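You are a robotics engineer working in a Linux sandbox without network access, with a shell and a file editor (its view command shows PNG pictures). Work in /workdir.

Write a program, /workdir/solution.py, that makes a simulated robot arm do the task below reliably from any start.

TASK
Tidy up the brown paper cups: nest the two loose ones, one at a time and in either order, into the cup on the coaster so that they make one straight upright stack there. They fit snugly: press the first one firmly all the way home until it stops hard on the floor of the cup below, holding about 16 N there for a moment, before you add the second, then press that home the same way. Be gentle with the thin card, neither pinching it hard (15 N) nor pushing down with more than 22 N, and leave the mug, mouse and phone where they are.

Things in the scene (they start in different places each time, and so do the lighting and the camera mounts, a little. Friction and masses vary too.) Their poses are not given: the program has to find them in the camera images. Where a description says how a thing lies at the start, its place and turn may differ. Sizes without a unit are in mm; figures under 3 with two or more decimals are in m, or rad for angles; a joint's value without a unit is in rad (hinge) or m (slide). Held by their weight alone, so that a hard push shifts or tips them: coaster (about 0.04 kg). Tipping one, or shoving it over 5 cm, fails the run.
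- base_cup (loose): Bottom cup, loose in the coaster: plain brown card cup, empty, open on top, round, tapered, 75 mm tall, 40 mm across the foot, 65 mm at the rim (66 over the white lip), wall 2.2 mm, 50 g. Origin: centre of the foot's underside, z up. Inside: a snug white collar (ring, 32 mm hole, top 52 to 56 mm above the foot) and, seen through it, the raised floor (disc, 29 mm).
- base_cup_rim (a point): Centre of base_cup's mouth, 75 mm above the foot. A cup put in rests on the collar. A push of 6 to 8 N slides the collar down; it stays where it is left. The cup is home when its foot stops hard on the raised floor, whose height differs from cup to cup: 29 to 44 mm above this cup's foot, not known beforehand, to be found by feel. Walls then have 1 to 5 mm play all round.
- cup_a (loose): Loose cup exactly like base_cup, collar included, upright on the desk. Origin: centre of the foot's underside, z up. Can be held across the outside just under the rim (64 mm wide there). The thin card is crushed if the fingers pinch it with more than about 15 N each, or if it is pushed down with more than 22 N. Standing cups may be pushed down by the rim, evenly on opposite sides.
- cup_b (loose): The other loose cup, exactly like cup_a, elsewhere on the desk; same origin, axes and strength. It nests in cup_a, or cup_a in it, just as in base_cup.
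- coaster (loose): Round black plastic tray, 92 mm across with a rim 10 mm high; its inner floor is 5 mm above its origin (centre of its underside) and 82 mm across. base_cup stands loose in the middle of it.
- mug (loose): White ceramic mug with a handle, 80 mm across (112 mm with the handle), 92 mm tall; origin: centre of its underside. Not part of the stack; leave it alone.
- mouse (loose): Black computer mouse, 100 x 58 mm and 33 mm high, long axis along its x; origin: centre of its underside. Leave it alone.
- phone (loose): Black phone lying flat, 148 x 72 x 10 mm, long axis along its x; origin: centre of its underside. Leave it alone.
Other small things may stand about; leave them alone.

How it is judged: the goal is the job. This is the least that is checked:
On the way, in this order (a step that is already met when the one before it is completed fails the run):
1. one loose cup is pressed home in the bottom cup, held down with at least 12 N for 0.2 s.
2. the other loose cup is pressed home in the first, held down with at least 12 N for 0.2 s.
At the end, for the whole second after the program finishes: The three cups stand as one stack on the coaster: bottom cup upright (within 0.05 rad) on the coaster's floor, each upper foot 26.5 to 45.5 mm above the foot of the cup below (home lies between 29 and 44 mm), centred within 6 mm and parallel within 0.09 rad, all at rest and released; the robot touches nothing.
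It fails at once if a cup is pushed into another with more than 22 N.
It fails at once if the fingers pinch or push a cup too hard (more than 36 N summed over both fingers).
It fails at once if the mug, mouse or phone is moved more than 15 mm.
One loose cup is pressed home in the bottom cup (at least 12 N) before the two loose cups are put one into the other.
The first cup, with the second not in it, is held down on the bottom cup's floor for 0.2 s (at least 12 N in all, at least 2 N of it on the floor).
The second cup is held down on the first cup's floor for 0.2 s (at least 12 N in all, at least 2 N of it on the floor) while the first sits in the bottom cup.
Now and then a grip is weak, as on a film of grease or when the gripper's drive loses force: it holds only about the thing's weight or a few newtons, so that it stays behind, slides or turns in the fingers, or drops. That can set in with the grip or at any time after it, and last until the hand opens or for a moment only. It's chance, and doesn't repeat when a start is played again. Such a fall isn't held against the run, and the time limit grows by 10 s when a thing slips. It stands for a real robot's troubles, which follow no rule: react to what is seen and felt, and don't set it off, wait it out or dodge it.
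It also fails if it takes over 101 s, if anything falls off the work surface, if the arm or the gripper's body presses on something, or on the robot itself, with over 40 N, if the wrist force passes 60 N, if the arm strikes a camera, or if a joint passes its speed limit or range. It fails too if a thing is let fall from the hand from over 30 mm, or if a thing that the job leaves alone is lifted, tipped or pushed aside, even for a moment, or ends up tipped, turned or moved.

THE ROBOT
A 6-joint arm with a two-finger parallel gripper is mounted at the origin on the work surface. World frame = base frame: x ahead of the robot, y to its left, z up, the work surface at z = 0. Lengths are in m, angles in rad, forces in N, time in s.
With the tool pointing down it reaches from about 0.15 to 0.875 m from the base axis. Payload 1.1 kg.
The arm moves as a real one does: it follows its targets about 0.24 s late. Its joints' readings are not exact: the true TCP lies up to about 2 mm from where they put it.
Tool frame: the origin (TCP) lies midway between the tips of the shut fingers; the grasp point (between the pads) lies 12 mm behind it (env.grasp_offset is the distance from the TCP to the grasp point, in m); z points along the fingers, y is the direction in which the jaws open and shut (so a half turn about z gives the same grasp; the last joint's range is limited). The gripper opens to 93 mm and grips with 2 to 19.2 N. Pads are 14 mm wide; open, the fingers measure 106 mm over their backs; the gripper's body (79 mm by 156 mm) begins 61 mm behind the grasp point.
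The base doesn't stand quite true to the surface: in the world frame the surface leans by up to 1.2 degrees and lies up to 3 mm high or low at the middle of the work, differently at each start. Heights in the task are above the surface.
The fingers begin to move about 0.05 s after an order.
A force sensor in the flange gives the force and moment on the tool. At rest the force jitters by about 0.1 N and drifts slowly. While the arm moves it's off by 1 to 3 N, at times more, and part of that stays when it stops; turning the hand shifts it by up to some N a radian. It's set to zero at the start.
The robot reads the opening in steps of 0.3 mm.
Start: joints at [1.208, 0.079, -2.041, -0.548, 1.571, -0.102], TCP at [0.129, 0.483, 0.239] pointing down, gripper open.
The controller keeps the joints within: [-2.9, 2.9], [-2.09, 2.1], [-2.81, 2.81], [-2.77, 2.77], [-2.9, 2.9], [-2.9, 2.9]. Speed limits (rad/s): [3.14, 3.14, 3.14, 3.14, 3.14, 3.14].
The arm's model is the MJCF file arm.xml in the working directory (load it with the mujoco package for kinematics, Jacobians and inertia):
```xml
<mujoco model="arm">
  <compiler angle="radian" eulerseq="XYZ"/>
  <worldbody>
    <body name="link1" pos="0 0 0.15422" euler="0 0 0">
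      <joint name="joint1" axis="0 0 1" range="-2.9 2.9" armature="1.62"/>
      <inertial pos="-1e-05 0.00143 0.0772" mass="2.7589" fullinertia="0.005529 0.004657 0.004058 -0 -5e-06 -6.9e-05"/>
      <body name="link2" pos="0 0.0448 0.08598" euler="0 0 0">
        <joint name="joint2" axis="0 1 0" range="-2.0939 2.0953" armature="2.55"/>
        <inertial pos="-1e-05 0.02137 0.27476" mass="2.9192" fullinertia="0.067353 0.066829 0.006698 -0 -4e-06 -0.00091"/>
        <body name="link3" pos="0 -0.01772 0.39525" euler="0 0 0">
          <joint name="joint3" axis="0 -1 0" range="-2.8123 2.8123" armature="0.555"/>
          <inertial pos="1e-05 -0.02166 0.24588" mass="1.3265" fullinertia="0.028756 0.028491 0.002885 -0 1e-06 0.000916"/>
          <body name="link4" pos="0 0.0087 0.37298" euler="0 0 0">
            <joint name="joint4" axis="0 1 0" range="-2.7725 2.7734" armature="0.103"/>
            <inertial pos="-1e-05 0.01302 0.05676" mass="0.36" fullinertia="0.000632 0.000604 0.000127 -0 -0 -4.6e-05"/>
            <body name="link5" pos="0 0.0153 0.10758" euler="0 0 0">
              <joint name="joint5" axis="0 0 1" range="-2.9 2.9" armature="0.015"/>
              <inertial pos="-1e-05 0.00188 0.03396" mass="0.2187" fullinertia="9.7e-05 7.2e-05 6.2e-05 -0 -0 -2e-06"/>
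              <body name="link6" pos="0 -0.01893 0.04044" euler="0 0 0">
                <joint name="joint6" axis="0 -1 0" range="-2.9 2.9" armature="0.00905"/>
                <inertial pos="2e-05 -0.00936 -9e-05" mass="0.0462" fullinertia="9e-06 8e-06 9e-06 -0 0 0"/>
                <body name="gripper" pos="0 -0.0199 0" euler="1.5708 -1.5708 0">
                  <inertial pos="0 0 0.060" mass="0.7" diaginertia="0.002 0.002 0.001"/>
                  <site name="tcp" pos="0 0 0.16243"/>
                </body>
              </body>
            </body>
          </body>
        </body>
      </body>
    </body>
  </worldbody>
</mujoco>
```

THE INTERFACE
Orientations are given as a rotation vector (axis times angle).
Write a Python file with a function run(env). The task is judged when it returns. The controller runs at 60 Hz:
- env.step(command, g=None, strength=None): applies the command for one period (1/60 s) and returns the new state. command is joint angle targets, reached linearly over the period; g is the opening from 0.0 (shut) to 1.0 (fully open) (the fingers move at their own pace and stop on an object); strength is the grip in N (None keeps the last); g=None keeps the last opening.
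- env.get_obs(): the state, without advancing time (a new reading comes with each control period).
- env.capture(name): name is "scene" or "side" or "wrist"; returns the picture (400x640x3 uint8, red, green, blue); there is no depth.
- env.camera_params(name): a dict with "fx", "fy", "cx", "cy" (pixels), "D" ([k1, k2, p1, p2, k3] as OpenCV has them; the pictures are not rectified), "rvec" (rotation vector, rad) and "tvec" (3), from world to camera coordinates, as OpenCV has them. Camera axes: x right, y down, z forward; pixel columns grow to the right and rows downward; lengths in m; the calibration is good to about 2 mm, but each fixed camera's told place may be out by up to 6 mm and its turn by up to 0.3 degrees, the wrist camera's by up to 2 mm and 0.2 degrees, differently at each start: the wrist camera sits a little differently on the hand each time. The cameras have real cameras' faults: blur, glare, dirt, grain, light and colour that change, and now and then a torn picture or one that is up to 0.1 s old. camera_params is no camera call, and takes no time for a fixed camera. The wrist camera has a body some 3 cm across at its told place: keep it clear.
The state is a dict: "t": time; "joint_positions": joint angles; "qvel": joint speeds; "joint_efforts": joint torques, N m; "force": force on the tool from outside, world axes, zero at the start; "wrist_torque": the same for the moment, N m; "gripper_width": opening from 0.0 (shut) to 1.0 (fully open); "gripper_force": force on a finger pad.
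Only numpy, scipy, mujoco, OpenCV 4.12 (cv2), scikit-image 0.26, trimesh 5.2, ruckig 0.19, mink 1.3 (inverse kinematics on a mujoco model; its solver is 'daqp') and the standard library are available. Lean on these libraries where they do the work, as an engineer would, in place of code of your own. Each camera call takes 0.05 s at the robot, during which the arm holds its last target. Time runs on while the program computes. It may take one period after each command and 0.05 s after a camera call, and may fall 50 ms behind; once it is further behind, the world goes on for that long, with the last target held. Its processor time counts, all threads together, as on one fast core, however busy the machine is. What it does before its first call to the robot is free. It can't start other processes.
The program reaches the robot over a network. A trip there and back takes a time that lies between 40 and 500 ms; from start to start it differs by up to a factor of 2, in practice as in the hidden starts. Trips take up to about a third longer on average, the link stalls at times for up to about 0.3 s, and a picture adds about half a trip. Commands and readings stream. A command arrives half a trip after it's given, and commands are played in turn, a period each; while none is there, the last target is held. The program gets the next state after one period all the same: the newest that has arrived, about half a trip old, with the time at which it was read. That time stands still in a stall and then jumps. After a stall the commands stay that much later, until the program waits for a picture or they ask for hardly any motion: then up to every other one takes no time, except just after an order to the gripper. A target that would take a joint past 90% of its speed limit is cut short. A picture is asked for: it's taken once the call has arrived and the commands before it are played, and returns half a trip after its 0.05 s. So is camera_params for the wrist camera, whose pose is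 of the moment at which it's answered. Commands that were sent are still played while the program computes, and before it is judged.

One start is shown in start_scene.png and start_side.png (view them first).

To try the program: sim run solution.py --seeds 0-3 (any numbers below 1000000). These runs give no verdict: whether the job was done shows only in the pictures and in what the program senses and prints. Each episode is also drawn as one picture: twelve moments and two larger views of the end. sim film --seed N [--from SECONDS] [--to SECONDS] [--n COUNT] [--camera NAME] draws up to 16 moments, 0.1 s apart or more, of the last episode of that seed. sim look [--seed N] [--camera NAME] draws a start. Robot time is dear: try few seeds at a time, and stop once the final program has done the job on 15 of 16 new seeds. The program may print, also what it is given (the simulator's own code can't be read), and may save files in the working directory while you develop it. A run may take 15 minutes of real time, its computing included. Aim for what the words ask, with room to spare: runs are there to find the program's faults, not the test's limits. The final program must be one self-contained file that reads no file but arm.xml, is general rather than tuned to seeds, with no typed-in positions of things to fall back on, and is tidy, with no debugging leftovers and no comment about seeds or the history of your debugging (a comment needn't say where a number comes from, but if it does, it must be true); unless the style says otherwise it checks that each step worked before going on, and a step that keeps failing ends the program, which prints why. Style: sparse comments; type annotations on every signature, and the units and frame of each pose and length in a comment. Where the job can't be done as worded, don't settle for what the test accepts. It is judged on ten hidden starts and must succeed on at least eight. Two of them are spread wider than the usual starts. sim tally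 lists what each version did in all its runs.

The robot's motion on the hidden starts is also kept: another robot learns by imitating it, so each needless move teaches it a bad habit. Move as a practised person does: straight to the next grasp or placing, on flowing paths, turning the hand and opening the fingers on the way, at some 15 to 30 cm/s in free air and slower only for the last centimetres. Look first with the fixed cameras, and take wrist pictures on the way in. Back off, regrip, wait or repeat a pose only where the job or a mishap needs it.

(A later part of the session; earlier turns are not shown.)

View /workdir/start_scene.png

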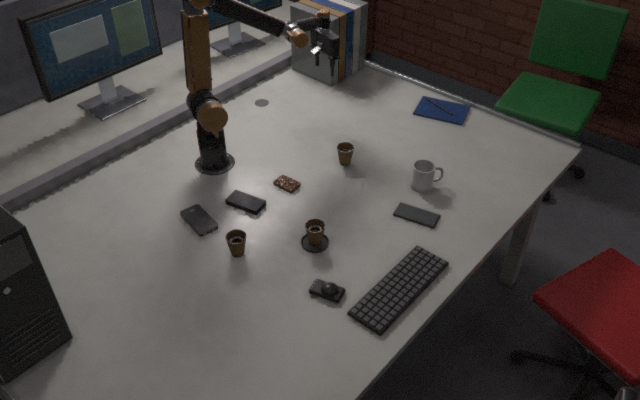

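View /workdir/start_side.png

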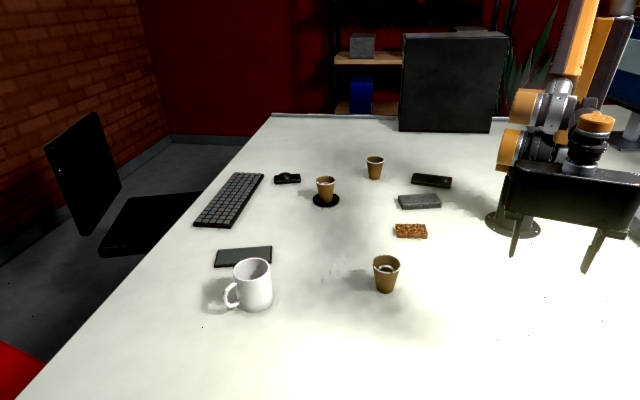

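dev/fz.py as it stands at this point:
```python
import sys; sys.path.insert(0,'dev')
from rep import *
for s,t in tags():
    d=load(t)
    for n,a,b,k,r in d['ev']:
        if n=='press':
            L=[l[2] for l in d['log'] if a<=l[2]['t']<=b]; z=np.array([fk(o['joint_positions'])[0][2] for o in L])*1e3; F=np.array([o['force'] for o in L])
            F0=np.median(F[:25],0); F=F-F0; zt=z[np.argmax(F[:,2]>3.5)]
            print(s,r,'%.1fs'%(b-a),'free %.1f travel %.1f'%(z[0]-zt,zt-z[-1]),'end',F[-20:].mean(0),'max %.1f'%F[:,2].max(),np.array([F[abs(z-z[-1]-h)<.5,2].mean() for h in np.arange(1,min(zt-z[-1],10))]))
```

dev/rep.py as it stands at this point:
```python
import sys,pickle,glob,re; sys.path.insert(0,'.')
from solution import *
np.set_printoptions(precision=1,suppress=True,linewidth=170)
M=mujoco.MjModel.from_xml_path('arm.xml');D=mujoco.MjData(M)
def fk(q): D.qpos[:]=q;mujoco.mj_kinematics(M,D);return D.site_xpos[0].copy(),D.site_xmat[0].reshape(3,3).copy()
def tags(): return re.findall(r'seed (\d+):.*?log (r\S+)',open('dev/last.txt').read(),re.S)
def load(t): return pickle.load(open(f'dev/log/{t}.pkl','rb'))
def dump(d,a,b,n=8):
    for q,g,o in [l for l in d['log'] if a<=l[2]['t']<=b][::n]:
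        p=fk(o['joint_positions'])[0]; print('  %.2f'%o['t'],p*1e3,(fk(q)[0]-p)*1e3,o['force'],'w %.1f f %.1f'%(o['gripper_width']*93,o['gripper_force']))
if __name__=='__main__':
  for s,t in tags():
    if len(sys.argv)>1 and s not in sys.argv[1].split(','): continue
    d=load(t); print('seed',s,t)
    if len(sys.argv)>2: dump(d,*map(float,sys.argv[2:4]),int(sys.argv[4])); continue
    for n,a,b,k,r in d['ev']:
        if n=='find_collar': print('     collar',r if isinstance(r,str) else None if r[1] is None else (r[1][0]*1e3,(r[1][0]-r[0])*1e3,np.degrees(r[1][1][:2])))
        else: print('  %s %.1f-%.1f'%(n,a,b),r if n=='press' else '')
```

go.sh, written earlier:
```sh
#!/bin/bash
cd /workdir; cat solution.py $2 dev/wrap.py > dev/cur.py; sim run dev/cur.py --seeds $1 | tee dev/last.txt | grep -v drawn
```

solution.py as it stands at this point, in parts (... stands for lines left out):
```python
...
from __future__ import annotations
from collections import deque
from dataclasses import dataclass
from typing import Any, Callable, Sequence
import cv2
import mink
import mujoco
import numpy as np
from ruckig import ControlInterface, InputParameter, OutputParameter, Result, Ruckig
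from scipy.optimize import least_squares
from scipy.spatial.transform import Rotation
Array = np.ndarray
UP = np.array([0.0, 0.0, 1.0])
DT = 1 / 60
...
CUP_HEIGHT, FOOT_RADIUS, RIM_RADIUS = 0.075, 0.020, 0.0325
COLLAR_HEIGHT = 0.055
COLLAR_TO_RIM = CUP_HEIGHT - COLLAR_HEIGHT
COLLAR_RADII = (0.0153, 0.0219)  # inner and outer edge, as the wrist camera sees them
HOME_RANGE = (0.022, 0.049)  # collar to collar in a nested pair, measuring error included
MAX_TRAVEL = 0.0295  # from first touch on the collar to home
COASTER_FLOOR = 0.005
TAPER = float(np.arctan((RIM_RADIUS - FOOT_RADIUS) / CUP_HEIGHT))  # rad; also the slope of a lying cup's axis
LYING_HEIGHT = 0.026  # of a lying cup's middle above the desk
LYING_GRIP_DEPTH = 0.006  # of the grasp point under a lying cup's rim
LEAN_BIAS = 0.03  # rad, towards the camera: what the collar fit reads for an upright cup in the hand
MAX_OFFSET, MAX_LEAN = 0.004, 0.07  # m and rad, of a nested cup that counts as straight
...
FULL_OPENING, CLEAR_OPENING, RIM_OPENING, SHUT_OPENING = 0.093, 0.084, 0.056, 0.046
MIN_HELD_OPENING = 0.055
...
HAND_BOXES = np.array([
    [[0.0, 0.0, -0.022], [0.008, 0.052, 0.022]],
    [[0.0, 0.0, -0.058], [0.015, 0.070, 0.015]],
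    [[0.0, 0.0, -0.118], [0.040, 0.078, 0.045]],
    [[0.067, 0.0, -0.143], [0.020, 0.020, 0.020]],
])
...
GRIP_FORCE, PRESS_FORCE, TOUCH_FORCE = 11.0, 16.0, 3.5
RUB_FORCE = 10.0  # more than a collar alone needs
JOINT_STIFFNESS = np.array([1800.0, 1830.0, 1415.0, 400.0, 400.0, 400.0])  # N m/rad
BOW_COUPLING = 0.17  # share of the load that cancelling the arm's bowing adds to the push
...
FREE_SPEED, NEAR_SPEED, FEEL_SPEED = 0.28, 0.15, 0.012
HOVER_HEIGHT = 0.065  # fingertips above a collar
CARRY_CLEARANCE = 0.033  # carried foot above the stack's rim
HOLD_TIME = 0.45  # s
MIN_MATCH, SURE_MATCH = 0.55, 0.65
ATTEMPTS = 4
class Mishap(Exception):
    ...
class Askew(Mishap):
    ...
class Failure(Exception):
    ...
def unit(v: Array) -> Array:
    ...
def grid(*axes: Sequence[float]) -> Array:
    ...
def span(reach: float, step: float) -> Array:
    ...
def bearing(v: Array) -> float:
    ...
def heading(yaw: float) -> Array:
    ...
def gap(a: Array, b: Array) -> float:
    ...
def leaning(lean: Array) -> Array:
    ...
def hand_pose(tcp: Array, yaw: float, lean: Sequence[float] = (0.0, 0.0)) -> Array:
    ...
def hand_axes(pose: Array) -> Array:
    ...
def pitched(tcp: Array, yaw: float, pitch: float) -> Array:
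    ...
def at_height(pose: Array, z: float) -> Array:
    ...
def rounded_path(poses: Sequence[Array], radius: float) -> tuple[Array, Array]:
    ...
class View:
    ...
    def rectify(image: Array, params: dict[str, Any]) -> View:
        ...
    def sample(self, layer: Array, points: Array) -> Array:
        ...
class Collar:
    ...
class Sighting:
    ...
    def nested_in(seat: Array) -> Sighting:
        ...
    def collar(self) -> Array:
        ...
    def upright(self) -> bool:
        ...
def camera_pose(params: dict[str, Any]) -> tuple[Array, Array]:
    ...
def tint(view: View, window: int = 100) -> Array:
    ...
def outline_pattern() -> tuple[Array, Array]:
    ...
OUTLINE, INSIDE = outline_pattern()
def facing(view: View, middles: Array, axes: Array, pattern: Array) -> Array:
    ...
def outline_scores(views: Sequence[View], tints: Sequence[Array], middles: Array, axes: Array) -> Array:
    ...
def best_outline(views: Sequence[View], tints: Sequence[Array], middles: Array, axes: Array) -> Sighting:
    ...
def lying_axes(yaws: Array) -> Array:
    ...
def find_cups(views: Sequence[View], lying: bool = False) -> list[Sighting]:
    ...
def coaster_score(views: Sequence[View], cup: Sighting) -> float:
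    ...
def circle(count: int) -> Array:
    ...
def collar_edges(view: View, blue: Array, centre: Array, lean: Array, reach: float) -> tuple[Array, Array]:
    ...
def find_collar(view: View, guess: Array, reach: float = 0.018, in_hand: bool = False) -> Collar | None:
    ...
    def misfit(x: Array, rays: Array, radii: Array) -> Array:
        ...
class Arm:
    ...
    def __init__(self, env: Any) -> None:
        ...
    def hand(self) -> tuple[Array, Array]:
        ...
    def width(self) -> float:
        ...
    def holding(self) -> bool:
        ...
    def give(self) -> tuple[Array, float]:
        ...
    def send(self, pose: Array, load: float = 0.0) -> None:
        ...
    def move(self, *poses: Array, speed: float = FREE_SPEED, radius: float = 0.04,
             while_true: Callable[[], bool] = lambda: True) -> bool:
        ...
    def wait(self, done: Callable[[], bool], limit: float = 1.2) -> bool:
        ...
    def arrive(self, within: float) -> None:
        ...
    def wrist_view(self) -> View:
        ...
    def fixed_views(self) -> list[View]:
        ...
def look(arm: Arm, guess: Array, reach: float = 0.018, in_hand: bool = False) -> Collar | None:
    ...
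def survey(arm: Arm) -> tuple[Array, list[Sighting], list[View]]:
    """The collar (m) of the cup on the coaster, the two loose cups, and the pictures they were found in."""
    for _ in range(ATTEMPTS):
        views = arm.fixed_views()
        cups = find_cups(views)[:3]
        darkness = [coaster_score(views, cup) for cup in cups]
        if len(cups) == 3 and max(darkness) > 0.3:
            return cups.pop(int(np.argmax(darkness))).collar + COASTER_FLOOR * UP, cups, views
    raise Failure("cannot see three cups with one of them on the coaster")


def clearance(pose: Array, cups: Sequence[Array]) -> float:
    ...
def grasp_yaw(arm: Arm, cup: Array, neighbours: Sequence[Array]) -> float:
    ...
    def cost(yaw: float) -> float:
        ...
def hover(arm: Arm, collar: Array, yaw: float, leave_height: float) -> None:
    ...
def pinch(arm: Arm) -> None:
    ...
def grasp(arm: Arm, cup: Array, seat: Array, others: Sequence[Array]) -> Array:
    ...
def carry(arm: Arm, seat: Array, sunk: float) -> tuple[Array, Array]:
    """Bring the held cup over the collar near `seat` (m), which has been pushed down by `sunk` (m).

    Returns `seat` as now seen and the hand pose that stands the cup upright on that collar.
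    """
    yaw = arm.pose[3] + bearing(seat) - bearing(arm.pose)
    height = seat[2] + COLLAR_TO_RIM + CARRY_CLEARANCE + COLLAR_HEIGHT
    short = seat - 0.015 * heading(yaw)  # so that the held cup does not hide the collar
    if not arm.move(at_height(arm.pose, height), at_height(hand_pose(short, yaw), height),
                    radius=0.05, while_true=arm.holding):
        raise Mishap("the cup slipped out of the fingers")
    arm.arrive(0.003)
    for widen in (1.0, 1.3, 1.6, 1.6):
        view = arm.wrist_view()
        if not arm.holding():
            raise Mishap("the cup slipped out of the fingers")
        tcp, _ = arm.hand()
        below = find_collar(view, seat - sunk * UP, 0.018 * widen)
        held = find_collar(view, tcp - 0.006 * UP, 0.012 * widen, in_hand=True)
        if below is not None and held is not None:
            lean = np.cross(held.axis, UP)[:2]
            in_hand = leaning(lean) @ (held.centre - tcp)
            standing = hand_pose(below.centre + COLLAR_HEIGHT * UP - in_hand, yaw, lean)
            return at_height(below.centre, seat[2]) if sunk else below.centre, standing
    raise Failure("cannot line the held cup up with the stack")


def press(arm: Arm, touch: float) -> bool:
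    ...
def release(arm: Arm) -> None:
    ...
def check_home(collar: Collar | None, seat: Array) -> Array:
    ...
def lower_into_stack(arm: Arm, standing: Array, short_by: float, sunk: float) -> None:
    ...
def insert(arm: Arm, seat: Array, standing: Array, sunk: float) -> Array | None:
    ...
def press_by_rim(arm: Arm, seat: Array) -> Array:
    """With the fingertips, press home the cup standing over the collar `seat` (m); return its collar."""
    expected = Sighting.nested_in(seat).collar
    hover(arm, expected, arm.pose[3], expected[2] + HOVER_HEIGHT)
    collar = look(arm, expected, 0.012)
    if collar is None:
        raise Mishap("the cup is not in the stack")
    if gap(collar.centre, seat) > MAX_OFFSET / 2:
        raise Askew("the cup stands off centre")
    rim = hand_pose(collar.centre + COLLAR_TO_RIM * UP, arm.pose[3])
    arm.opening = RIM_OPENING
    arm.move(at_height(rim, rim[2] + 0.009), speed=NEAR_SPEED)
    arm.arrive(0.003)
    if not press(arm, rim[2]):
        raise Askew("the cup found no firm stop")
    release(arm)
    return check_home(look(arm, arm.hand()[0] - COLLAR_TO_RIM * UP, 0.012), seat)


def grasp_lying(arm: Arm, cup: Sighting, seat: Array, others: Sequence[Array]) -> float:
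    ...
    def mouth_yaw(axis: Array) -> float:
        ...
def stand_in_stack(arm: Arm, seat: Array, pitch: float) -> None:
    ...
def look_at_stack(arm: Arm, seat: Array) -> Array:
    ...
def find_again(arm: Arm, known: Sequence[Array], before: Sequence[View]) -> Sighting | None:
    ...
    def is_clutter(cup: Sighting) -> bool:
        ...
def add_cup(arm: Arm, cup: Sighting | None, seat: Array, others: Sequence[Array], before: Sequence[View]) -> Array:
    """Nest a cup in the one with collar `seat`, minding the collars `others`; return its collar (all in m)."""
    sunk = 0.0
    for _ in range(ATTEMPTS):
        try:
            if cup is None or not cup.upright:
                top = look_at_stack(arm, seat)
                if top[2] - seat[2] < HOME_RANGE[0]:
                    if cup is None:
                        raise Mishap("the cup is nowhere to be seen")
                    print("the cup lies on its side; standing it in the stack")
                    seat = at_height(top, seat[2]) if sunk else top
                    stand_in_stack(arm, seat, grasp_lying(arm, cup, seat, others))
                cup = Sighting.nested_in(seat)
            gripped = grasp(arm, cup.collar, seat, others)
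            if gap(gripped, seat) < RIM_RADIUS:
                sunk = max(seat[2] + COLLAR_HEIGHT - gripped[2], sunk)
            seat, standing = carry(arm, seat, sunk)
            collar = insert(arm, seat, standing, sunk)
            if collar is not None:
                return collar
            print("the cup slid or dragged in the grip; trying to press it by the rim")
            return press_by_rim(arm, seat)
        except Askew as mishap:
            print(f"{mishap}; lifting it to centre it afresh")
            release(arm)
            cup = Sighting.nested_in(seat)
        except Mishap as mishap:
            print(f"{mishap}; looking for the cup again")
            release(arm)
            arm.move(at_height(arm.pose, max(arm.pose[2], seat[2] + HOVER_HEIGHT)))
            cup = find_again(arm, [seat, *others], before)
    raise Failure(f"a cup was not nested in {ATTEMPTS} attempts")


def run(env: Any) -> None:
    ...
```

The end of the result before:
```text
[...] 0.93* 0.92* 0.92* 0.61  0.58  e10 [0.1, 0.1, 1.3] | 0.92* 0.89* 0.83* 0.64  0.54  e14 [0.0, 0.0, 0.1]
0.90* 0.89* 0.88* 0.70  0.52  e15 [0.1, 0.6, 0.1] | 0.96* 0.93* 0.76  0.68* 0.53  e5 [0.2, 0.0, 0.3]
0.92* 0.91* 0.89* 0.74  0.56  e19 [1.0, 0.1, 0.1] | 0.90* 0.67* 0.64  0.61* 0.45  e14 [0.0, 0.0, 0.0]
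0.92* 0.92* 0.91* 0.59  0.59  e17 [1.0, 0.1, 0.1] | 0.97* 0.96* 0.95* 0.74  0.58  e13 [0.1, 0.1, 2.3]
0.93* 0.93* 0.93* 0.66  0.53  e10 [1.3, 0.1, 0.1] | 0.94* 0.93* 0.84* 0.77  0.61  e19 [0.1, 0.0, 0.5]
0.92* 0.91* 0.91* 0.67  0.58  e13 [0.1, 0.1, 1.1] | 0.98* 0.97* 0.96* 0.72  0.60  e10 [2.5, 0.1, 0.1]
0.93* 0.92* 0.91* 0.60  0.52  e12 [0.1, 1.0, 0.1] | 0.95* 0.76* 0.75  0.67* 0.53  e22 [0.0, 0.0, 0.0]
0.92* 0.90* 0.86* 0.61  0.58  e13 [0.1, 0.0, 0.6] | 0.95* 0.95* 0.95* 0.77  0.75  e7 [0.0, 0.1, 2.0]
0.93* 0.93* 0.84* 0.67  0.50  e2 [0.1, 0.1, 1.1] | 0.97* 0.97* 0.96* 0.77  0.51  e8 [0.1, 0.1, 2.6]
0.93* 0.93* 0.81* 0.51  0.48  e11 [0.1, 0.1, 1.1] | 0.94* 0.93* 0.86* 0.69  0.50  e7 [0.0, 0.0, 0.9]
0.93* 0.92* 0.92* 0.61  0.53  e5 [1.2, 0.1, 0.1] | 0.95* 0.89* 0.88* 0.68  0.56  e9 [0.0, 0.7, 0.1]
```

```bash
cd /workdir; python - <<'E'
s=open('solution.py').read()
def rep(a,b):
    global s
    assert s.count(a)==1,a; s=s.replace(a,b)
rep('''    for _ in range(ATTEMPTS):
        views = arm.fixed_views()
        cups = find_cups(views)[:3]
''','''    for cameras in (2, 2, 1):  # the scene camera alone, should a cup be hidden from the side
        views = arm.fixed_views()
        cups = find_cups(views[:cameras])[:3]
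''')
rep('''    arm.arrive(0.003)
    for widen in (1.0, 1.3, 1.6, 1.6):
        view = arm.wrist_view()
''','''    for widen, further_back in ((1.0, 0.0), (1.3, 0.0), (1.6, 0.012), (1.6, 0.0)):
        if further_back:
            arm.move(hand_pose(arm.pose[:3] - further_back * heading(yaw), yaw))
        arm.arrive(0.003)
        view = arm.wrist_view()
''')
open('solution.py','w').write(s)
E
cat solution.py; awk 'length>120' solution.py
```

```bash
cd /workdir; dev/go.sh 100-107; python dev/fz.py; python dev/rep.py | grep -c None
```

```text
"""Nest two loose paper cups into the cup on the coaster, pressing each one home.

Units: m, rad, N, s. Points and directions are in the world (base) frame unless
marked "tool frame". A hand pose is [x, y, z, yaw, lean_x, lean_y]: the TCP, the
heading of the tool's x axis, and a world rotation vector that leans the hand
away from pointing straight down.
"""
from __future__ import annotations

from collections import deque
from dataclasses import dataclass
from typing import Any, Callable, Sequence

import cv2
import mink
import mujoco
import numpy as np
from ruckig import ControlInterface, InputParameter, OutputParameter, Result, Ruckig
from scipy.optimize import least_squares
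from scipy.spatial.transform import Rotation

Array = np.ndarray
UP = np.array([0.0, 0.0, 1.0])
DT = 1 / 60

# Cup, in m; heights are along its axis from the foot.
CUP_HEIGHT, FOOT_RADIUS, RIM_RADIUS = 0.075, 0.020, 0.0325
COLLAR_HEIGHT = 0.055
COLLAR_TO_RIM = CUP_HEIGHT - COLLAR_HEIGHT
COLLAR_RADII = (0.0153, 0.0219)  # inner and outer edge, as the wrist camera sees them
HOME_RANGE = (0.022, 0.049)  # collar to collar in a nested pair, measuring error included
MAX_TRAVEL = 0.0295  # from first touch on the collar to home
COASTER_FLOOR = 0.005
TAPER = float(np.arctan((RIM_RADIUS - FOOT_RADIUS) / CUP_HEIGHT))  # rad; also the slope of a lying cup's axis
LYING_HEIGHT = 0.026  # of a lying cup's middle above the desk
LYING_GRIP_DEPTH = 0.006  # of the grasp point under a lying cup's rim
LEAN_BIAS = 0.03  # rad, towards the camera: what the collar fit reads for an upright cup in the hand
MAX_OFFSET, MAX_LEAN = 0.004, 0.07  # m and rad, of a nested cup that counts as straight

# Finger openings, in m.
FULL_OPENING, CLEAR_OPENING, RIM_OPENING, SHUT_OPENING = 0.093, 0.084, 0.056, 0.046
MIN_HELD_OPENING = 0.055

# Centres and half sizes (m, tool frame) of the open fingers, their bases, the body and the camera.
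HAND_BOXES = np.array([
    [[0.0, 0.0, -0.022], [0.008, 0.052, 0.022]],
    [[0.0, 0.0, -0.058], [0.015, 0.070, 0.015]],
    [[0.0, 0.0, -0.118], [0.040, 0.078, 0.045]],
    [[0.067, 0.0, -0.143], [0.020, 0.020, 0.020]],
])

# Forces, in N.
GRIP_FORCE, PRESS_FORCE, TOUCH_FORCE = 11.0, 16.0, 3.5
RUB_FORCE = 10.0  # more than a collar alone needs
JOINT_STIFFNESS = np.array([1800.0, 1830.0, 1415.0, 400.0, 400.0, 400.0])  # N m/rad
BOW_COUPLING = 0.17  # share of the load that cancelling the arm's bowing adds to the push

# Speeds in m/s, clearances in m.
FREE_SPEED, NEAR_SPEED, FEEL_SPEED = 0.28, 0.15, 0.012
HOVER_HEIGHT = 0.065  # fingertips above a collar
CARRY_CLEARANCE = 0.033  # carried foot above the stack's rim

HOLD_TIME = 0.45  # s
MIN_MATCH, SURE_MATCH = 0.55, 0.65
ATTEMPTS = 4


class Mishap(Exception):
    """A step did not work; the cup may be tried again."""


class Askew(Mishap):
    """The cup is in the stack, but not straight and centred."""


class Failure(Exception):
    """The job cannot go on."""


# ---------------------------------------------------------------- geometry

def unit(v: Array) -> Array:
    return v / np.linalg.norm(v, axis=-1, keepdims=True)


def grid(*axes: Sequence[float]) -> Array:
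    return np.stack(np.meshgrid(*axes, indexing="ij"), -1).reshape(-1, len(axes))


def span(reach: float, step: float) -> Array:
    return np.arange(-reach, reach + step / 2, step)


def bearing(v: Array) -> float:
    return float(np.arctan2(v[1], v[0]))


def heading(yaw: float) -> Array:
    return np.array([np.cos(yaw), np.sin(yaw), 0.0])


def gap(a: Array, b: Array) -> float:
    """Horizontal distance (m)."""
    return float(np.linalg.norm(a[:2] - b[:2]))


def leaning(lean: Array) -> Array:
    return Rotation.from_rotvec([lean[0], lean[1], 0.0]).as_matrix()


def hand_pose(tcp: Array, yaw: float, lean: Sequence[float] = (0.0, 0.0)) -> Array:
    return np.r_[tcp, yaw, lean]


def hand_axes(pose: Array) -> Array:
    """The tool's axes as columns."""
    x = heading(pose[3])
    return leaning(pose[4:]) @ np.column_stack([x, np.cross(-UP, x), -UP])


def pitched(tcp: Array, yaw: float, pitch: float) -> Array:
    """A hand pose with the fingers swung by `pitch` (rad) from straight down towards the heading."""
    return hand_pose(tcp, yaw, pitch * np.cross(heading(yaw), UP)[:2])


def at_height(pose: Array, z: float) -> Array:
    return np.r_[pose[:2], z, pose[3:]]


def rounded_path(poses: Sequence[Array], radius: float) -> tuple[Array, Array]:
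    """Hand poses along a polyline with corners cut by `radius` (m), and their arc lengths (m)."""
    metric = np.array([1.0, 1.0, 1.0, 0.15, 0.3, 0.3])  # m per m, m per rad
    s = np.linspace(0, 1, 24)[:, None]
    path = [poses[0]]
    for before, corner, after in zip(poses, poses[1:], poses[2:]):
        enter, leave = (
            corner + (end - corner) * min(0.5, radius / (np.linalg.norm((end - corner) * metric) + 1e-9))
            for end in (before, after))
        path.extend((1 - s) ** 2 * enter + 2 * s * (1 - s) * corner + s ** 2 * leave)
    path = np.array([*path, poses[-1]])
    return path, np.r_[0, np.cumsum(np.linalg.norm(np.diff(path, axis=0) * metric, axis=1))]


# ---------------------------------------------------------------- vision

@dataclass
class View:
    """A rectified RGB picture; `axes` (columns) and `eye` (m) are the camera's pose."""
    image: Array
    matrix: Array
    axes: Array
    eye: Array

    @staticmethod
    def rectify(image: Array, params: dict[str, Any]) -> View:
        matrix = np.array([[params["fx"], 0, params["cx"]], [0, params["fy"], params["cy"]], [0, 0, 1]])
        return View(cv2.undistort(image, matrix, np.asarray(params["D"])), matrix, *camera_pose(params))

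    def sample(self, layer: Array, points: Array) -> Array:
        """Values of a picture layer where the points (n x m x 3, m) appear."""
        rays = (points - self.eye) @ self.axes @ self.matrix.T
        pixels = (rays[..., :2] / rays[..., 2:]).astype(np.float32)
        return cv2.remap(layer, pixels, None, cv2.INTER_LINEAR, borderMode=cv2.BORDER_REPLICATE)


@dataclass
class Collar:
    """Centre of a collar's top face (m) and the direction of the cup's axis."""
    centre: Array
    axis: Array


@dataclass
class Sighting:
    """The middle (m) of a cup's axis, that axis from foot to mouth, and the match (up to 1)."""
    middle: Array
    axis: Array
    score: float

    @staticmethod
    def nested_in(seat: Array) -> Sighting:
        """A cup somewhere between resting on the collar `seat` (m) and home."""
        return Sighting(seat + (CUP_HEIGHT / 2 - 0.012) * UP, UP, 1.0)

    @property
    def collar(self) -> Array:
        return self.middle + (COLLAR_HEIGHT - CUP_HEIGHT / 2) * self.axis

    @property
    def upright(self) -> bool:
        return bool(self.axis[2] > 0.9)


def camera_pose(params: dict[str, Any]) -> tuple[Array, Array]:
    axes = Rotation.from_rotvec(params["rvec"]).as_matrix().T
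    return axes, -axes @ params["tvec"]


def tint(view: View, window: int = 100) -> Array:
    """Log of red/blue and of red/green, relative to the desk in a `window` (pixels) round about."""
    logs = np.log(cv2.GaussianBlur(view.image.astype(np.float32), (0, 0), 0.7) + 10)
    ratios = logs[..., :1] - logs[..., ::-1]
    small = cv2.resize(ratios, None, fx=0.25, fy=0.25, interpolation=cv2.INTER_AREA)
    desk = cv2.medianBlur(np.clip(small * 60 + 100, 0, 255).astype(np.uint8), window // 4 | 1)
    desk = cv2.resize((desk.astype(np.float32) - 100) / 60, ratios.shape[1::-1])
    return np.ascontiguousarray((ratios - desk)[..., :2])


def outline_pattern() -> tuple[Array, Array]:
    """Points (right, away, along the axis; m from a cup's middle) round its outline, and which are inside."""
    inside, outside = [], []
    arc, margins = (-0.9, -0.3, 0.3, 0.9), (0.007, 0.014)
    for h in np.linspace(0.006, 0.066, 6):
        r = FOOT_RADIUS + h * np.tan(TAPER)
        inside += [(r * np.sin(a), -r * np.cos(a), h) for a in arc]
        outside += [(side * (r + m), 0, h) for side in (-1, 1) for m in margins]
    for a in arc:
        inside.append((0.03 * np.sin(a), 0.03 * np.cos(a), 0.069))
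        for m in margins:
            outside.append(((RIM_RADIUS + m) * np.sin(a), (RIM_RADIUS + m) * np.cos(a), CUP_HEIGHT + m / 2))
            outside.append(((FOOT_RADIUS + m) * np.sin(a), -(FOOT_RADIUS + m) * np.cos(a), -m / 2))
    points = np.array(inside + outside) - CUP_HEIGHT / 2 * UP
    return points, np.arange(len(points)) < len(inside)


OUTLINE, INSIDE = outline_pattern()


def facing(view: View, middles: Array, axes: Array, pattern: Array) -> Array:
    """A pattern placed at each cup's middle (m) and turned about its axis to face the camera."""
    sight = middles - view.eye
    along = np.sum(sight * axes, 1, keepdims=True)
    away = unit(sight - along * axes) * np.where(along < 0, 1, -1)
    return middles[:, None] + pattern @ np.stack([np.cross(away, axes), away, axes], 1)


def outline_scores(views: Sequence[View], tints: Sequence[Array], middles: Array, axes: Array) -> Array:
    """How well (up to 1) a brown cup explains the pictures, for each axis (rows) and middle (m)."""
    template = (INSIDE - INSIDE.mean()) / INSIDE.std() / len(INSIDE)
    scores = []
    for axis in axes:
        match, hue = [], []
        for view, layer in zip(views, tints):
            seen = view.sample(layer, facing(view, middles, np.broadcast_to(axis, middles.shape), OUTLINE))
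            warmth = np.sqrt(np.clip(seen[..., 0], 0, 0.8) + 0.02)
            match.append(warmth @ template / np.hypot(warmth.std(1), 0.06))
            colour = seen[:, INSIDE].mean(1)
            hue.append(colour[:, 1] / np.maximum(colour[:, 0], 0.05))
        not_yellow = np.clip(np.mean(hue, 0) / 0.3, 0, 1)
        scores.append(np.mean(match, 0) * not_yellow)
    return np.array(scores)


def best_outline(views: Sequence[View], tints: Sequence[Array], middles: Array, axes: Array) -> Sighting:
    scores = outline_scores(views, tints, middles, axes)
    weights = np.exp((scores - scores.max()) / 0.01)
    return Sighting(np.average(middles, 0, weights.sum(0)), unit(weights.sum(1) @ axes), float(scores.max()))


def lying_axes(yaws: Array) -> Array:
    return np.array([np.cos(TAPER) * heading(yaw) + np.sin(TAPER) * UP for yaw in yaws])


def find_cups(views: Sequence[View], lying: bool = False) -> list[Sighting]:
    """The upright (or the lying) cups within reach, the best match first."""
    tints = [tint(view) for view in views]
    axes = lying_axes(np.arange(12) * np.pi / 6) if lying else UP[None]
    middles = grid(np.arange(0.05, 0.85, 0.008), span(0.8, 0.008), [LYING_HEIGHT if lying else CUP_HEIGHT / 2])
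    plausible = np.abs(np.linalg.norm(middles, axis=1) - 0.52) < 0.33
    for view, layer in zip(views, tints):
        plausible &= view.sample(layer, middles[:, None] - 0.007 * UP)[:, 0, 0] > 0.04
    middles = middles[plausible]
    if not len(middles):
        return []
    scores = outline_scores(views, tints, middles, axes).max(0)
    nearby = grid(span(0.009, 0.003), span(0.009, 0.003), span(0.012, 0.004))
    found = []
    while len(middles) and len(found) < 6:
        best = middles[scores.argmax()]
        found.append(best_outline(views, tints, best + nearby, axes))
        others = np.linalg.norm(middles - best, axis=1) > 0.06
        middles, scores = middles[others], scores[others]
    return sorted((cup for cup in found if cup.score > MIN_MATCH), key=lambda cup: -cup.score)


def coaster_score(views: Sequence[View], cup: Sighting) -> float:
    """How much darker (log ratio) the ground is close round an upright cup than further out."""
    angles = np.linspace(-1.7, 1.7, 12)
    arc = np.c_[np.sin(angles), -np.cos(angles), np.zeros(12)]
    foot = cup.middle - CUP_HEIGHT / 2 * UP
    contrast = []
    for view in views:
        near, far = (np.median(view.sample(view.image, facing(view, foot[None], UP[None], arc * radius)))
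                     for radius in (0.037, 0.062))
        contrast.append(np.log((far + 10) / (near + 10)))
    return float(np.mean(contrast))


def circle(count: int) -> Array:
    angles = np.linspace(0, 2 * np.pi, count, endpoint=False)
    return np.c_[np.cos(angles), np.sin(angles), np.zeros(count)]


def collar_edges(view: View, blue: Array, centre: Array, lean: Array, reach: float) -> tuple[Array, Array]:
    """Sight rays to the collar's edges, sought within `reach` (m), and each edge's radius (m)."""
    spokes = circle(64) @ leaning(lean).T
    offsets = np.linspace(-reach, reach, 31)
    rays, radii = [], []
    for radius, sign in zip(COLLAR_RADII, (1, -1)):
        profile = view.sample(blue, centre + spokes[:, None] * (radius + offsets)[:, None])
        slope = sign * (profile[:, 4:] - profile[:, :-4])
        peak, place = slope.max(1), slope.argmax(1)
        weights = np.clip(slope - 0.6 * peak[:, None], 0, None) + 1e-9
        edge = radius + weights @ offsets[2:-2] / weights.sum(1)
        clear = (place > 0) & (place < slope.shape[1] - 1) & (peak > 0.03 * profile.mean(1) + 0.3)
        rays.append((centre + spokes * edge[:, None])[clear] - view.eye)
        radii.append(np.full(clear.sum(), radius))
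    return np.vstack(rays), np.concatenate(radii)


def find_collar(view: View, guess: Array, reach: float = 0.018, in_hand: bool = False) -> Collar | None:
    """Fit the white collar within `reach` (m) of `guess` (m); its lean is measured only between the fingers."""
    blue = cv2.GaussianBlur(view.image[..., 2].astype(np.float32), (0, 0), 1.0)
    logs = np.log(blue + 8)
    centres = guess + grid(span(reach, 0.002), span(reach, 0.002), span(0.018, 0.006))
    inner, outer = COLLAR_RADII
    hole, ring, wall = (view.sample(logs, centres[:, None] + r * circle(20))
                        for r in (inner - 0.0025, (inner + outer) / 2, outer + 0.0025))
    contrast = np.clip(ring - np.maximum(hole, wall), -0.2, 0.4).mean(1)
    if contrast.max() < 0.12:
        return None
    lean_penalty = 0.001 if in_hand else 1.0  # m per rad

    def misfit(x: Array, rays: Array, radii: Array) -> Array:
        axis = leaning(x[3:])[:, 2]
        hits = view.eye + rays * ((x[:3] - view.eye) @ axis / (rays @ axis))[:, None]
        return np.r_[np.linalg.norm(hits - x[:3], axis=1) - radii, lean_penalty * x[3:]]

    x = np.r_[centres[contrast.argmax()], 0, 0]
    for edge_reach in (0.003, 0.002, 0.0015):
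        edges = collar_edges(view, blue, x[:3], x[3:], edge_reach)
        if len(edges[1]) < 50:
            return None
        fit = least_squares(misfit, x, args=edges, loss="soft_l1", f_scale=0.0002,
                            x_scale=[0.001] * 3 + [0.03] * 2, max_nfev=15)
        x = fit.x
    if np.sum(np.abs(fit.fun[:-2]) < 0.0006) < 64:
        return None
    bias = LEAN_BIAS * np.cross(UP, view.axes[:, 0]) if in_hand else 0.0
    return Collar(x[:3], unit(leaning(x[3:])[:, 2] - bias))


# ---------------------------------------------------------------- arm

class Arm:
    """Streams hand poses to the robot; `pose` is the last one commanded."""
< truncated lines 357-468 >
...             for cup in cups for drop in (0.0, 0.02, 0.04)]).reshape(-1, 3)
    points = (rims - pose[:3]) @ hand_axes(pose)
    return min(np.linalg.norm(np.maximum(np.abs(points - centre) - half, 0), axis=1).min(initial=1.0)
               for centre, half in HAND_BOXES)


def grasp_yaw(arm: Arm, cup: Array, neighbours: Sequence[Array]) -> float:
    """The yaw that needs the least turn of the wrist and keeps the hand off neighbouring cups."""
    def cost(yaw: float) -> float:
        return 100 * max(0.025 - clearance(hand_pose(cup, yaw), neighbours), 0) + abs(yaw - untwisted)

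    untwisted = bearing(cup) + arm.pose[3] - bearing(arm.pose)
    return min(bearing(cup) + span(1.6, 0.05), key=cost)


def hover(arm: Arm, collar: Array, yaw: float, leave_height: float) -> None:
    """Rise to `leave_height` (m) if lower, and go on to where the camera sees into a cup."""
    above = hand_pose(collar + HOVER_HEIGHT * UP, yaw)
    rise = [at_height(arm.pose, leave_height)] if arm.pose[2] < leave_height - 0.002 else []
    arm.move(*rise, above, radius=0.03)
    arm.arrive(0.004)


def pinch(arm: Arm) -> None:
    arm.arrive(0.004)
    arm.opening = SHUT_OPENING
    arm.wait(lambda: arm.state["gripper_force"] > GRIP_FORCE / 2)
    if not (arm.holding() and arm.state["gripper_force"] > GRIP_FORCE / 2):
        raise Mishap("no firm grip on the cup")


def grasp(arm: Arm, cup: Array, seat: Array, others: Sequence[Array]) -> Array:
    """Grip the upright cup whose collar is near `cup` (m), fingertips level with that collar; return it."""
    neighbours = [*others] if gap(cup, seat) < RIM_RADIUS else [seat, *others]
    yaw = grasp_yaw(arm, cup, neighbours)
    hover(arm, cup, yaw, seat[2] + HOVER_HEIGHT)
    collar = look(arm, cup)
    if collar is None:
        raise Mishap("no upright cup under the hand")
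    target = hand_pose(collar.centre, yaw)
    arm.move(at_height(target, target[2] + COLLAR_TO_RIM + 0.015), target, speed=NEAR_SPEED)
    pinch(arm)
    return collar.centre


def carry(arm: Arm, seat: Array, sunk: float) -> tuple[Array, Array]:
    """Bring the held cup over the collar near `seat` (m), which has been pushed down by `sunk` (m).

    Returns `seat` as now seen and the hand pose that stands the cup upright on that collar.
    """
    yaw = arm.pose[3] + bearing(seat) - bearing(arm.pose)
    height = seat[2] + COLLAR_TO_RIM + CARRY_CLEARANCE + COLLAR_HEIGHT
    short = seat - 0.015 * heading(yaw)  # so that the held cup does not hide the collar
    if not arm.move(at_height(arm.pose, height), at_height(hand_pose(short, yaw), height),
                    radius=0.05, while_true=arm.holding):
        raise Mishap("the cup slipped out of the fingers")
    for widen, further_back in ((1.0, 0.0), (1.3, 0.0), (1.6, 0.012), (1.6, 0.0)):
        if further_back:
            arm.move(hand_pose(arm.pose[:3] - further_back * heading(yaw), yaw))
        arm.arrive(0.003)
        view = arm.wrist_view()
        if not arm.holding():
            raise Mishap("the cup slipped out of the fingers")
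        tcp, _ = arm.hand()
        below = find_collar(view, seat - sunk * UP, 0.018 * widen)
        held = find_collar(view, tcp - 0.006 * UP, 0.012 * widen, in_hand=True)
        if below is not None and held is not None:
            lean = np.cross(held.axis, UP)[:2]
            in_hand = leaning(lean) @ (held.centre - tcp)
            standing = hand_pose(below.centre + COLLAR_HEIGHT * UP - in_hand, yaw, lean)
            return at_height(below.centre, seat[2]) if sunk else below.centre, standing
    raise Failure("cannot line the held cup up with the stack")


def press(arm: Arm, touch: float) -> bool:
    """Push straight down until something stops the hand, and hold PRESS_FORCE there.

    Contact is expected near the TCP height `touch` (m). The target only ever leads
    the measured height by what the arm yields under the wanted force, so late
    readings slow the press but cannot make it harder.
    Returns False if there is no hard stop: the cup slides in the fingers or drags on a wall.
    """
    free_readings = deque([arm.state["force"][2]], maxlen=20)
    readings = deque(free_readings, maxlen=5)
    push, load, held_for = PRESS_FORCE + 0.5, 0.0, 0.0
    floor, touched = touch - 0.008, False
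    z, now = arm.hand()[0][2], arm.state["t"]
    rest_z, rest_time, loaded_z, easy_z = z, now, z, z
    while held_for < HOLD_TIME:
        elapsed, now, z = min(arm.state["t"] - now, 3 * DT), arm.state["t"], arm.hand()[0][2]
        in_free_air = not touched and z > touch + 0.004
        if elapsed > 0:
            readings.append(arm.state["force"][2])
            if in_free_air:
                free_readings.append(readings[-1])
        force = np.mean(readings) - np.median(free_readings)
        if force > TOUCH_FORCE and not in_free_air:
            loaded_z = z
            if not touched:
                floor, touched = z - MAX_TRAVEL, True
        if force < RUB_FORCE:
            easy_z = z
        if z < rest_z - 0.0003:
            rest_z, rest_time = z, now
        at_rest = now - rest_time
        slipping, dragging = touched and z < loaded_z - 0.005, z < easy_z - 0.002
        if z < floor or slipping or dragging or at_rest > 5.0:
            return False
        if touched and at_rest > 0.8:
            push = np.clip(push + elapsed * (PRESS_FORCE - force), PRESS_FORCE - 3, PRESS_FORCE + 4.5)
        held_for = held_for + elapsed if abs(force - PRESS_FORCE) < 1.5 and at_rest > 0.3 else 0.0
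        load += 0.2 * (np.clip(force if touched else 0.0, 0, PRESS_FORCE) - load)
        lead = (push - BOW_COUPLING * load) * arm.give()[1]
        step = np.clip(0.4 * (z - lead - arm.pose[2]), -FEEL_SPEED * DT, FEEL_SPEED * DT)
        arm.send(at_height(arm.pose, arm.pose[2] + step), load)
    return True


def release(arm: Arm) -> None:
    """Take the load off the arm, then open the fingers, unless they are open already."""
    if arm.opening == CLEAR_OPENING:
        return
    start, end = arm.pose[2], max(arm.hand()[0][2], arm.pose[2])
    load = min((end - start) / arm.give()[1], PRESS_FORCE)
    for share in np.linspace(0, 1, 12):
        arm.send(at_height(arm.pose, start + share * (end - start)), (1 - share) * load)
    arm.wait(lambda: False, 0.2)
    arm.opening = CLEAR_OPENING
    if not arm.wait(lambda: arm.width() > CLEAR_OPENING - 0.01, 2.0):
        raise Failure("the fingers do not open")


def check_home(collar: Collar | None, seat: Array) -> Array:
    """The collar (m) of a released cup, provided it sits straight and deep over the collar `seat` (m)."""
    if collar is None or not HOME_RANGE[0] < collar.centre[2] - seat[2] < HOME_RANGE[1]:
        raise Askew("the cup is not down at its home")
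    if gap(collar.centre, seat) > MAX_OFFSET or np.linalg.norm(collar.axis[:2]) > MAX_LEAN:
        raise Askew("the cup is not straight in the stack")
    return collar.centre


def lower_into_stack(arm: Arm, standing: Array, short_by: float, sunk: float) -> None:
    """Line the held cup up above the stack's rim and lower it to `short_by` (m) above the pose `standing`."""
    above_rim = at_height(standing, standing[2] + sunk + COLLAR_TO_RIM + 0.012)
    arm.move(above_rim, at_height(standing, standing[2] + short_by), speed=NEAR_SPEED, radius=0.02)
    arm.arrive(0.004)


def insert(arm: Arm, seat: Array, standing: Array, sunk: float) -> Array | None:
    """Stand the held cup on the collar `seat` (m), press it home and let go.

    Returns its collar (m), or None if it slid or dragged and may not be home.
    """
    lower_into_stack(arm, standing, 0.007, sunk)
    stopped = arm.holding() and press(arm, standing[2])
    tcp, _ = arm.hand()
    release(arm)
    collar = look(arm, tcp, 0.012, in_hand=True) if stopped else None
    if collar is None:
        return None
    slide = collar.centre[2] - tcp[2] - (seat[2] - sunk + COLLAR_HEIGHT - standing[2])
    may_have_pressed_lower_rim = slide > 0.004 and tcp[2] < seat[2] + COLLAR_TO_RIM + 0.006
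    return None if may_have_pressed_lower_rim else check_home(collar, seat)


def press_by_rim(arm: Arm, seat: Array) -> Array:
    """With the fingertips, press home the cup standing over the collar `seat` (m); return its collar."""
    expected = Sighting.nested_in(seat).collar
    hover(arm, expected, arm.pose[3], expected[2] + HOVER_HEIGHT)
    collar = look(arm, expected, 0.012)
    if collar is None:
        raise Mishap("the cup is not in the stack")
    if gap(collar.centre, seat) > MAX_OFFSET / 2:
        raise Askew("the cup stands off centre")
    rim = hand_pose(collar.centre + COLLAR_TO_RIM * UP, arm.pose[3])
    arm.opening = RIM_OPENING
    arm.move(at_height(rim, rim[2] + 0.009), speed=NEAR_SPEED)
    arm.arrive(0.003)
    if not press(arm, rim[2]):
        raise Askew("the cup found no firm stop")
    release(arm)
    return check_home(look(arm, arm.hand()[0] - COLLAR_TO_RIM * UP, 0.012), seat)


def grasp_lying(arm: Arm, cup: Sighting, seat: Array, others: Sequence[Array]) -> float:
    """Grip a lying cup just under its rim; return the hand's pitch (rad) that will hold it upright."""
    def mouth_yaw(axis: Array) -> float:
        twist = (bearing(axis) - bearing(cup.middle) + np.pi) % (2 * np.pi) - np.pi
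        return bearing(cup.middle) + float(np.clip(twist, -2.75, 2.5))  # within the last joint's range

    hover(arm, at_height(cup.middle, seat[2]), mouth_yaw(cup.axis), seat[2] + HOVER_HEIGHT)
    view = arm.wrist_view()
    layer = tint(view, 400)
    for reach, turn in ((0.032, 0.8), (0.008, 0.24)):
        nearby = grid(span(reach, reach / 4), span(reach, reach / 4), span(0.006, 0.003))
        cup = best_outline([view], [layer], cup.middle + nearby, lying_axes(bearing(cup.axis) + span(turn, turn / 4)))
    if cup.score < MIN_MATCH:
        raise Mishap("no lying cup under the hand")
    grip_point = cup.middle + (CUP_HEIGHT / 2 - LYING_GRIP_DEPTH) * cup.axis
    for pitch in (-0.5, -0.25, 0.0):
        target = pitched(grip_point, mouth_yaw(cup.axis), pitch)
        target[:3] += arm.env.grasp_offset * hand_axes(target)[:, 2]
        if clearance(target, [seat, *others]) > 0.005:
            arm.move(at_height(target, arm.pose[2] - 0.02), target, speed=NEAR_SPEED)
            pinch(arm)
            return pitch + np.pi / 2 - TAPER
    raise Failure("the fallen cup lies too close to another to be gripped")


def stand_in_stack(arm: Arm, seat: Array, pitch: float) -> None:
    """Turn a cup that was gripped lying upright on the way, and stand it on the collar `seat` (m)."""
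    yaw = bearing(seat) + np.copysign(1.8, arm.pose[3] - bearing(arm.pose))  # keeps the wrist high
    standing = pitched(seat + (CUP_HEIGHT - LYING_GRIP_DEPTH) * UP, yaw, pitch)
    standing[:3] += arm.env.grasp_offset * hand_axes(standing)[:, 2]
    height = standing[2] + COLLAR_TO_RIM + CARRY_CLEARANCE
    halfway = hand_pose((arm.pose[:3] + standing[:3]) / 2, yaw)
    if not arm.move(*(at_height(pose, height) for pose in (arm.pose, halfway, standing)),
                    speed=0.2, while_true=arm.holding):
        raise Mishap("the cup slipped out of the fingers")
    lower_into_stack(arm, standing, 0.002, 0.0)
    release(arm)


def look_at_stack(arm: Arm, seat: Array) -> Array:
    """The top collar (m) of the stack, whether that is still `seat` (m) or a cup has dropped in."""
    nested = Sighting.nested_in(seat).collar
    hover(arm, nested, arm.pose[3] + bearing(seat) - bearing(arm.pose), nested[2] + HOVER_HEIGHT)
    collar = look(arm, seat) or look(arm, nested)
    if collar is None:
        raise Failure("the stack is no longer standing")
    return collar.centre


def find_again(arm: Arm, known: Sequence[Array], before: Sequence[View]) -> Sighting | None:
    """The cup, upright or lying, that is at none of the `known` places (m)."""
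    def is_clutter(cup: Sighting) -> bool:
        if cup.upright and cup.score > SURE_MATCH:
            return False
        return outline_scores(before, old_tints, cup.middle[None], cup.axis[None]).item() > cup.score - 0.15

    old_tints = [tint(view) for view in before]
    for _ in range(2):
        views = arm.fixed_views()
        strays = [cup for cup in find_cups(views) + find_cups(views, lying=True)
                  if all(gap(cup.middle, place) > 0.055 for place in known) and not is_clutter(cup)]
        if strays:
            return max(strays, key=lambda cup: cup.score)
    return None


def add_cup(arm: Arm, cup: Sighting | None, seat: Array, others: Sequence[Array], before: Sequence[View]) -> Array:
    """Nest a cup in the one with collar `seat`, minding the collars `others`; return its collar (all in m)."""
    sunk = 0.0
    for _ in range(ATTEMPTS):
        try:
            if cup is None or not cup.upright:
                top = look_at_stack(arm, seat)
                if top[2] - seat[2] < HOME_RANGE[0]:
                    if cup is None:
                        raise Mishap("the cup is nowhere to be seen")
                    print("the cup lies on its side; standing it in the stack")
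                    seat = at_height(top, seat[2]) if sunk else top
                    stand_in_stack(arm, seat, grasp_lying(arm, cup, seat, others))
                cup = Sighting.nested_in(seat)
            gripped = grasp(arm, cup.collar, seat, others)
            if gap(gripped, seat) < RIM_RADIUS:
                sunk = max(seat[2] + COLLAR_HEIGHT - gripped[2], sunk)
            seat, standing = carry(arm, seat, sunk)
            collar = insert(arm, seat, standing, sunk)
            if collar is not None:
                return collar
            print("the cup slid or dragged in the grip; trying to press it by the rim")
            return press_by_rim(arm, seat)
        except Askew as mishap:
            print(f"{mishap}; lifting it to centre it afresh")
            release(arm)
            cup = Sighting.nested_in(seat)
        except Mishap as mishap:
            print(f"{mishap}; looking for the cup again")
            release(arm)
            arm.move(at_height(arm.pose, max(arm.pose[2], seat[2] + HOVER_HEIGHT)))
            cup = find_again(arm, [seat, *others], before)
    raise Failure(f"a cup was not nested in {ATTEMPTS} attempts")


def run(env: Any) -> None:
    arm = Arm(env)
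    try:
        top, loose, views = survey(arm)
        first, second = sorted(loose, key=lambda cup: gap(cup.middle, arm.pose))
        top = add_cup(arm, first, top, [second.collar], views)
        top = add_cup(arm, second, top, [], views)
        arm.move(hand_pose(top + HOVER_HEIGHT * UP, arm.pose[3]), speed=NEAR_SPEED)
        arm.arrive(0.004)
        collar = look(arm, top, 0.012)
        if collar is None or gap(collar.centre, top) > MAX_OFFSET or abs(collar.centre[2] - top[2]) > 0.006:
            raise Failure("the top cup did not stay where it was pressed")
        print("both cups are pressed home")
    except (Failure, Mishap) as failure:
        print(f"stopped: {failure}")
```

```text
seed 100: ran (31.81 s, 0.13 s of it while the program computed)
  peaks (forces smoothed over 0.04 s; joint_speed as a share of its limit): {'wrist_N': 16.91, 'joint_speed': 0.23}
  printed:
    both cups are pressed home
    log r1799217044_445
seed 101: ran (35.12 s, 0.12 s of it while the program computed)
  peaks (forces smoothed over 0.04 s; joint_speed as a share of its limit): {'wrist_N': 18.04, 'joint_speed': 0.2}
  printed:
    both cups are pressed home
    log r1799217057_487
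seed 102: ran (32.0 s, 0.12 s of it while the program computed)
  peaks (forces smoothed over 0.04 s; joint_speed as a share of its limit): {'wrist_N': 16.87, 'joint_speed': 0.24}
  printed:
    both cups are pressed home
    log r1799217049_574
seed 103: ran (30.44 s, 0.11 s of it while the program computed)
  peaks (forces smoothed over 0.04 s; joint_speed as a share of its limit): {'wrist_N': 17.56, 'joint_speed': 0.24}
  printed:
    both cups are pressed home
    log r1799217047_533
seed 104: ran (29.88 s, 0.1 s of it while the program computed)
  peaks (forces smoothed over 0.04 s; joint_speed as a share of its limit): {'wrist_N': 17.29, 'joint_speed': 0.18}
  printed:
    both cups are pressed home
    log r1799217101_532
seed 105: ran (32.77 s, 0.06 s of it while the program computed)
  peaks (forces smoothed over 0.04 s; joint_speed as a share of its limit): {'wrist_N': 16.99, 'joint_speed': 0.24}
  printed:
    both cups are pressed home
    log r1799217105_600
seed 106: ran (28.2 s, 0.05 s of it while the program computed)
  peaks (forces smoothed over 0.04 s; joint_speed as a share of its limit): {'wrist_N': 16.92, 'joint_speed': 0.22}
  printed:
    both cups are pressed home
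    log r1799217100_648
seed 107: ran (29.66 s, 0.06 s of it while the program computed)
  peaks (forces smoothed over 0.04 s; joint_speed as a share of its limit): {'wrist_N': 17.18, 'joint_speed': 0.25}
  printed:
    both cups are pressed home
    log r1799217114_534
8 run
100 True 5.8s free 10.6 travel 15.8 end [ 0.4  0.7 15.6] max 17.7 [6.5 6.4 6.3 6.3 6.5 6.5 6.7 6.6 6.6]
100 True 4.8s free 11.9 travel 13.5 end [-0.6  0.1 17. ] max 17.5 [6.5 6.5 6.3 6.5 6.5 6.4 6.3 6.5 6.3]
101 True 8.5s free 13.2 travel 23.5 end [-1.4  0.6 16.7] max 18.9 [6.5 6.3 6.2 6.1 6.3 6.4 6.4 6.3 6.3]
101 True 6.0s free 12.3 travel 19.5 end [-1.2  0.9 16.6] max 17.7 [6.3 6.3 6.3 6.3 6.5 6.4 6.3 6.1 6.5]
102 True 6.3s free 10.6 travel 25.1 end [-0.8  1.2 16.7] max 17.3 [6.6 6.5 6.4 6.5 6.4 6.3 6.3 6.2 6.6]
102 True 5.1s free 11.2 travel 19.3 end [-0.9  0.7 16.6] max 17.2 [6.5 6.7 6.5 6.7 6.5 6.4 6.4 6.3 6.4]
103 True 4.8s free 10.0 travel 16.3 end [-1.6  0.5 16.9] max 18.4 [6.6 6.6 6.4 6.4 6.4 6.3 6.4 6.4 6.5]
103 True 5.2s free 11.3 travel 19.9 end [-1.3  0.1 16.8] max 17.7 [6.6 6.7 6.8 6.7 6.6 6.4 6.2 6.4 6.3]
104 True 4.9s free 13.3 travel 14.7 end [-0.   0.4 16. ] max 18.0 [6.6 6.5 6.7 6.6 6.7 6.8 6.6 6.5 6.6]
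104 True 5.9s free 11.0 travel 21.0 end [ 1.   0.2 15.8] max 17.2 [6.7 6.7 6.7 6.8 6.6 6.7 6.9 6.6 6.2]
105 True 5.7s free 12.9 travel 18.9 end [-0.5  0.  16.2] max 17.4 [6.3 6.4 6.8 6.7 nan 6.5 6.6 6.4 6.6]
105 True 4.6s free 13.1 travel 15.6 end [-1.1 -0.3 16.7] max 17.0 [6.7 6.5 6.3 6.3 6.4 6.3 6.4 6.3 6.3]
106 True 4.4s free 15.2 travel 14.8 end [-1.3  0.8 17.2] max 17.7 [6.6 6.5 6.4 6.4 6.6 6.7 6.7 6.5 6.5]
106 True 5.0s free 12.1 travel 23.3 end [-1.  -0.4 16.7] max 17.4 [6.6 6.4 6.4 6.6 6.8 6.7 6.5 6.4 6.4]
107 True 4.5s free 12.3 travel 12.4 end [-1.3  0.2 16.8] max 18.0 [6.4 6.8 6.8 6.4 6.4 6.5 6.4 6.3 6.2]
107 True 4.9s free 10.1 travel 17.9 end [-0.9 -0.2 16.3] max 17.3 [6.  6.1 6.1 6.3 6.3 6.3 6.2 6.1 6.1]
0
/workdir/dev/fz.py:9: RuntimeWarning: Mean of empty slice.
  print(s,r,'%.1fs'%(b-a),'free %.1f travel %.1f'%(z[0]-zt,zt-z[-1]),'end',F[-20:].mean(0),'max %.1f'%F[:,2].max(),np.array([F[abs(z-z[-1]-h)<.5,2].mean() for h in np.arange(1,min(zt-z[-1],10))]))
numpy/_core/_methods.py:144: RuntimeWarning: invalid value encountered in scalar divide
  ret = ret.dtype.type(ret / rcount)
```

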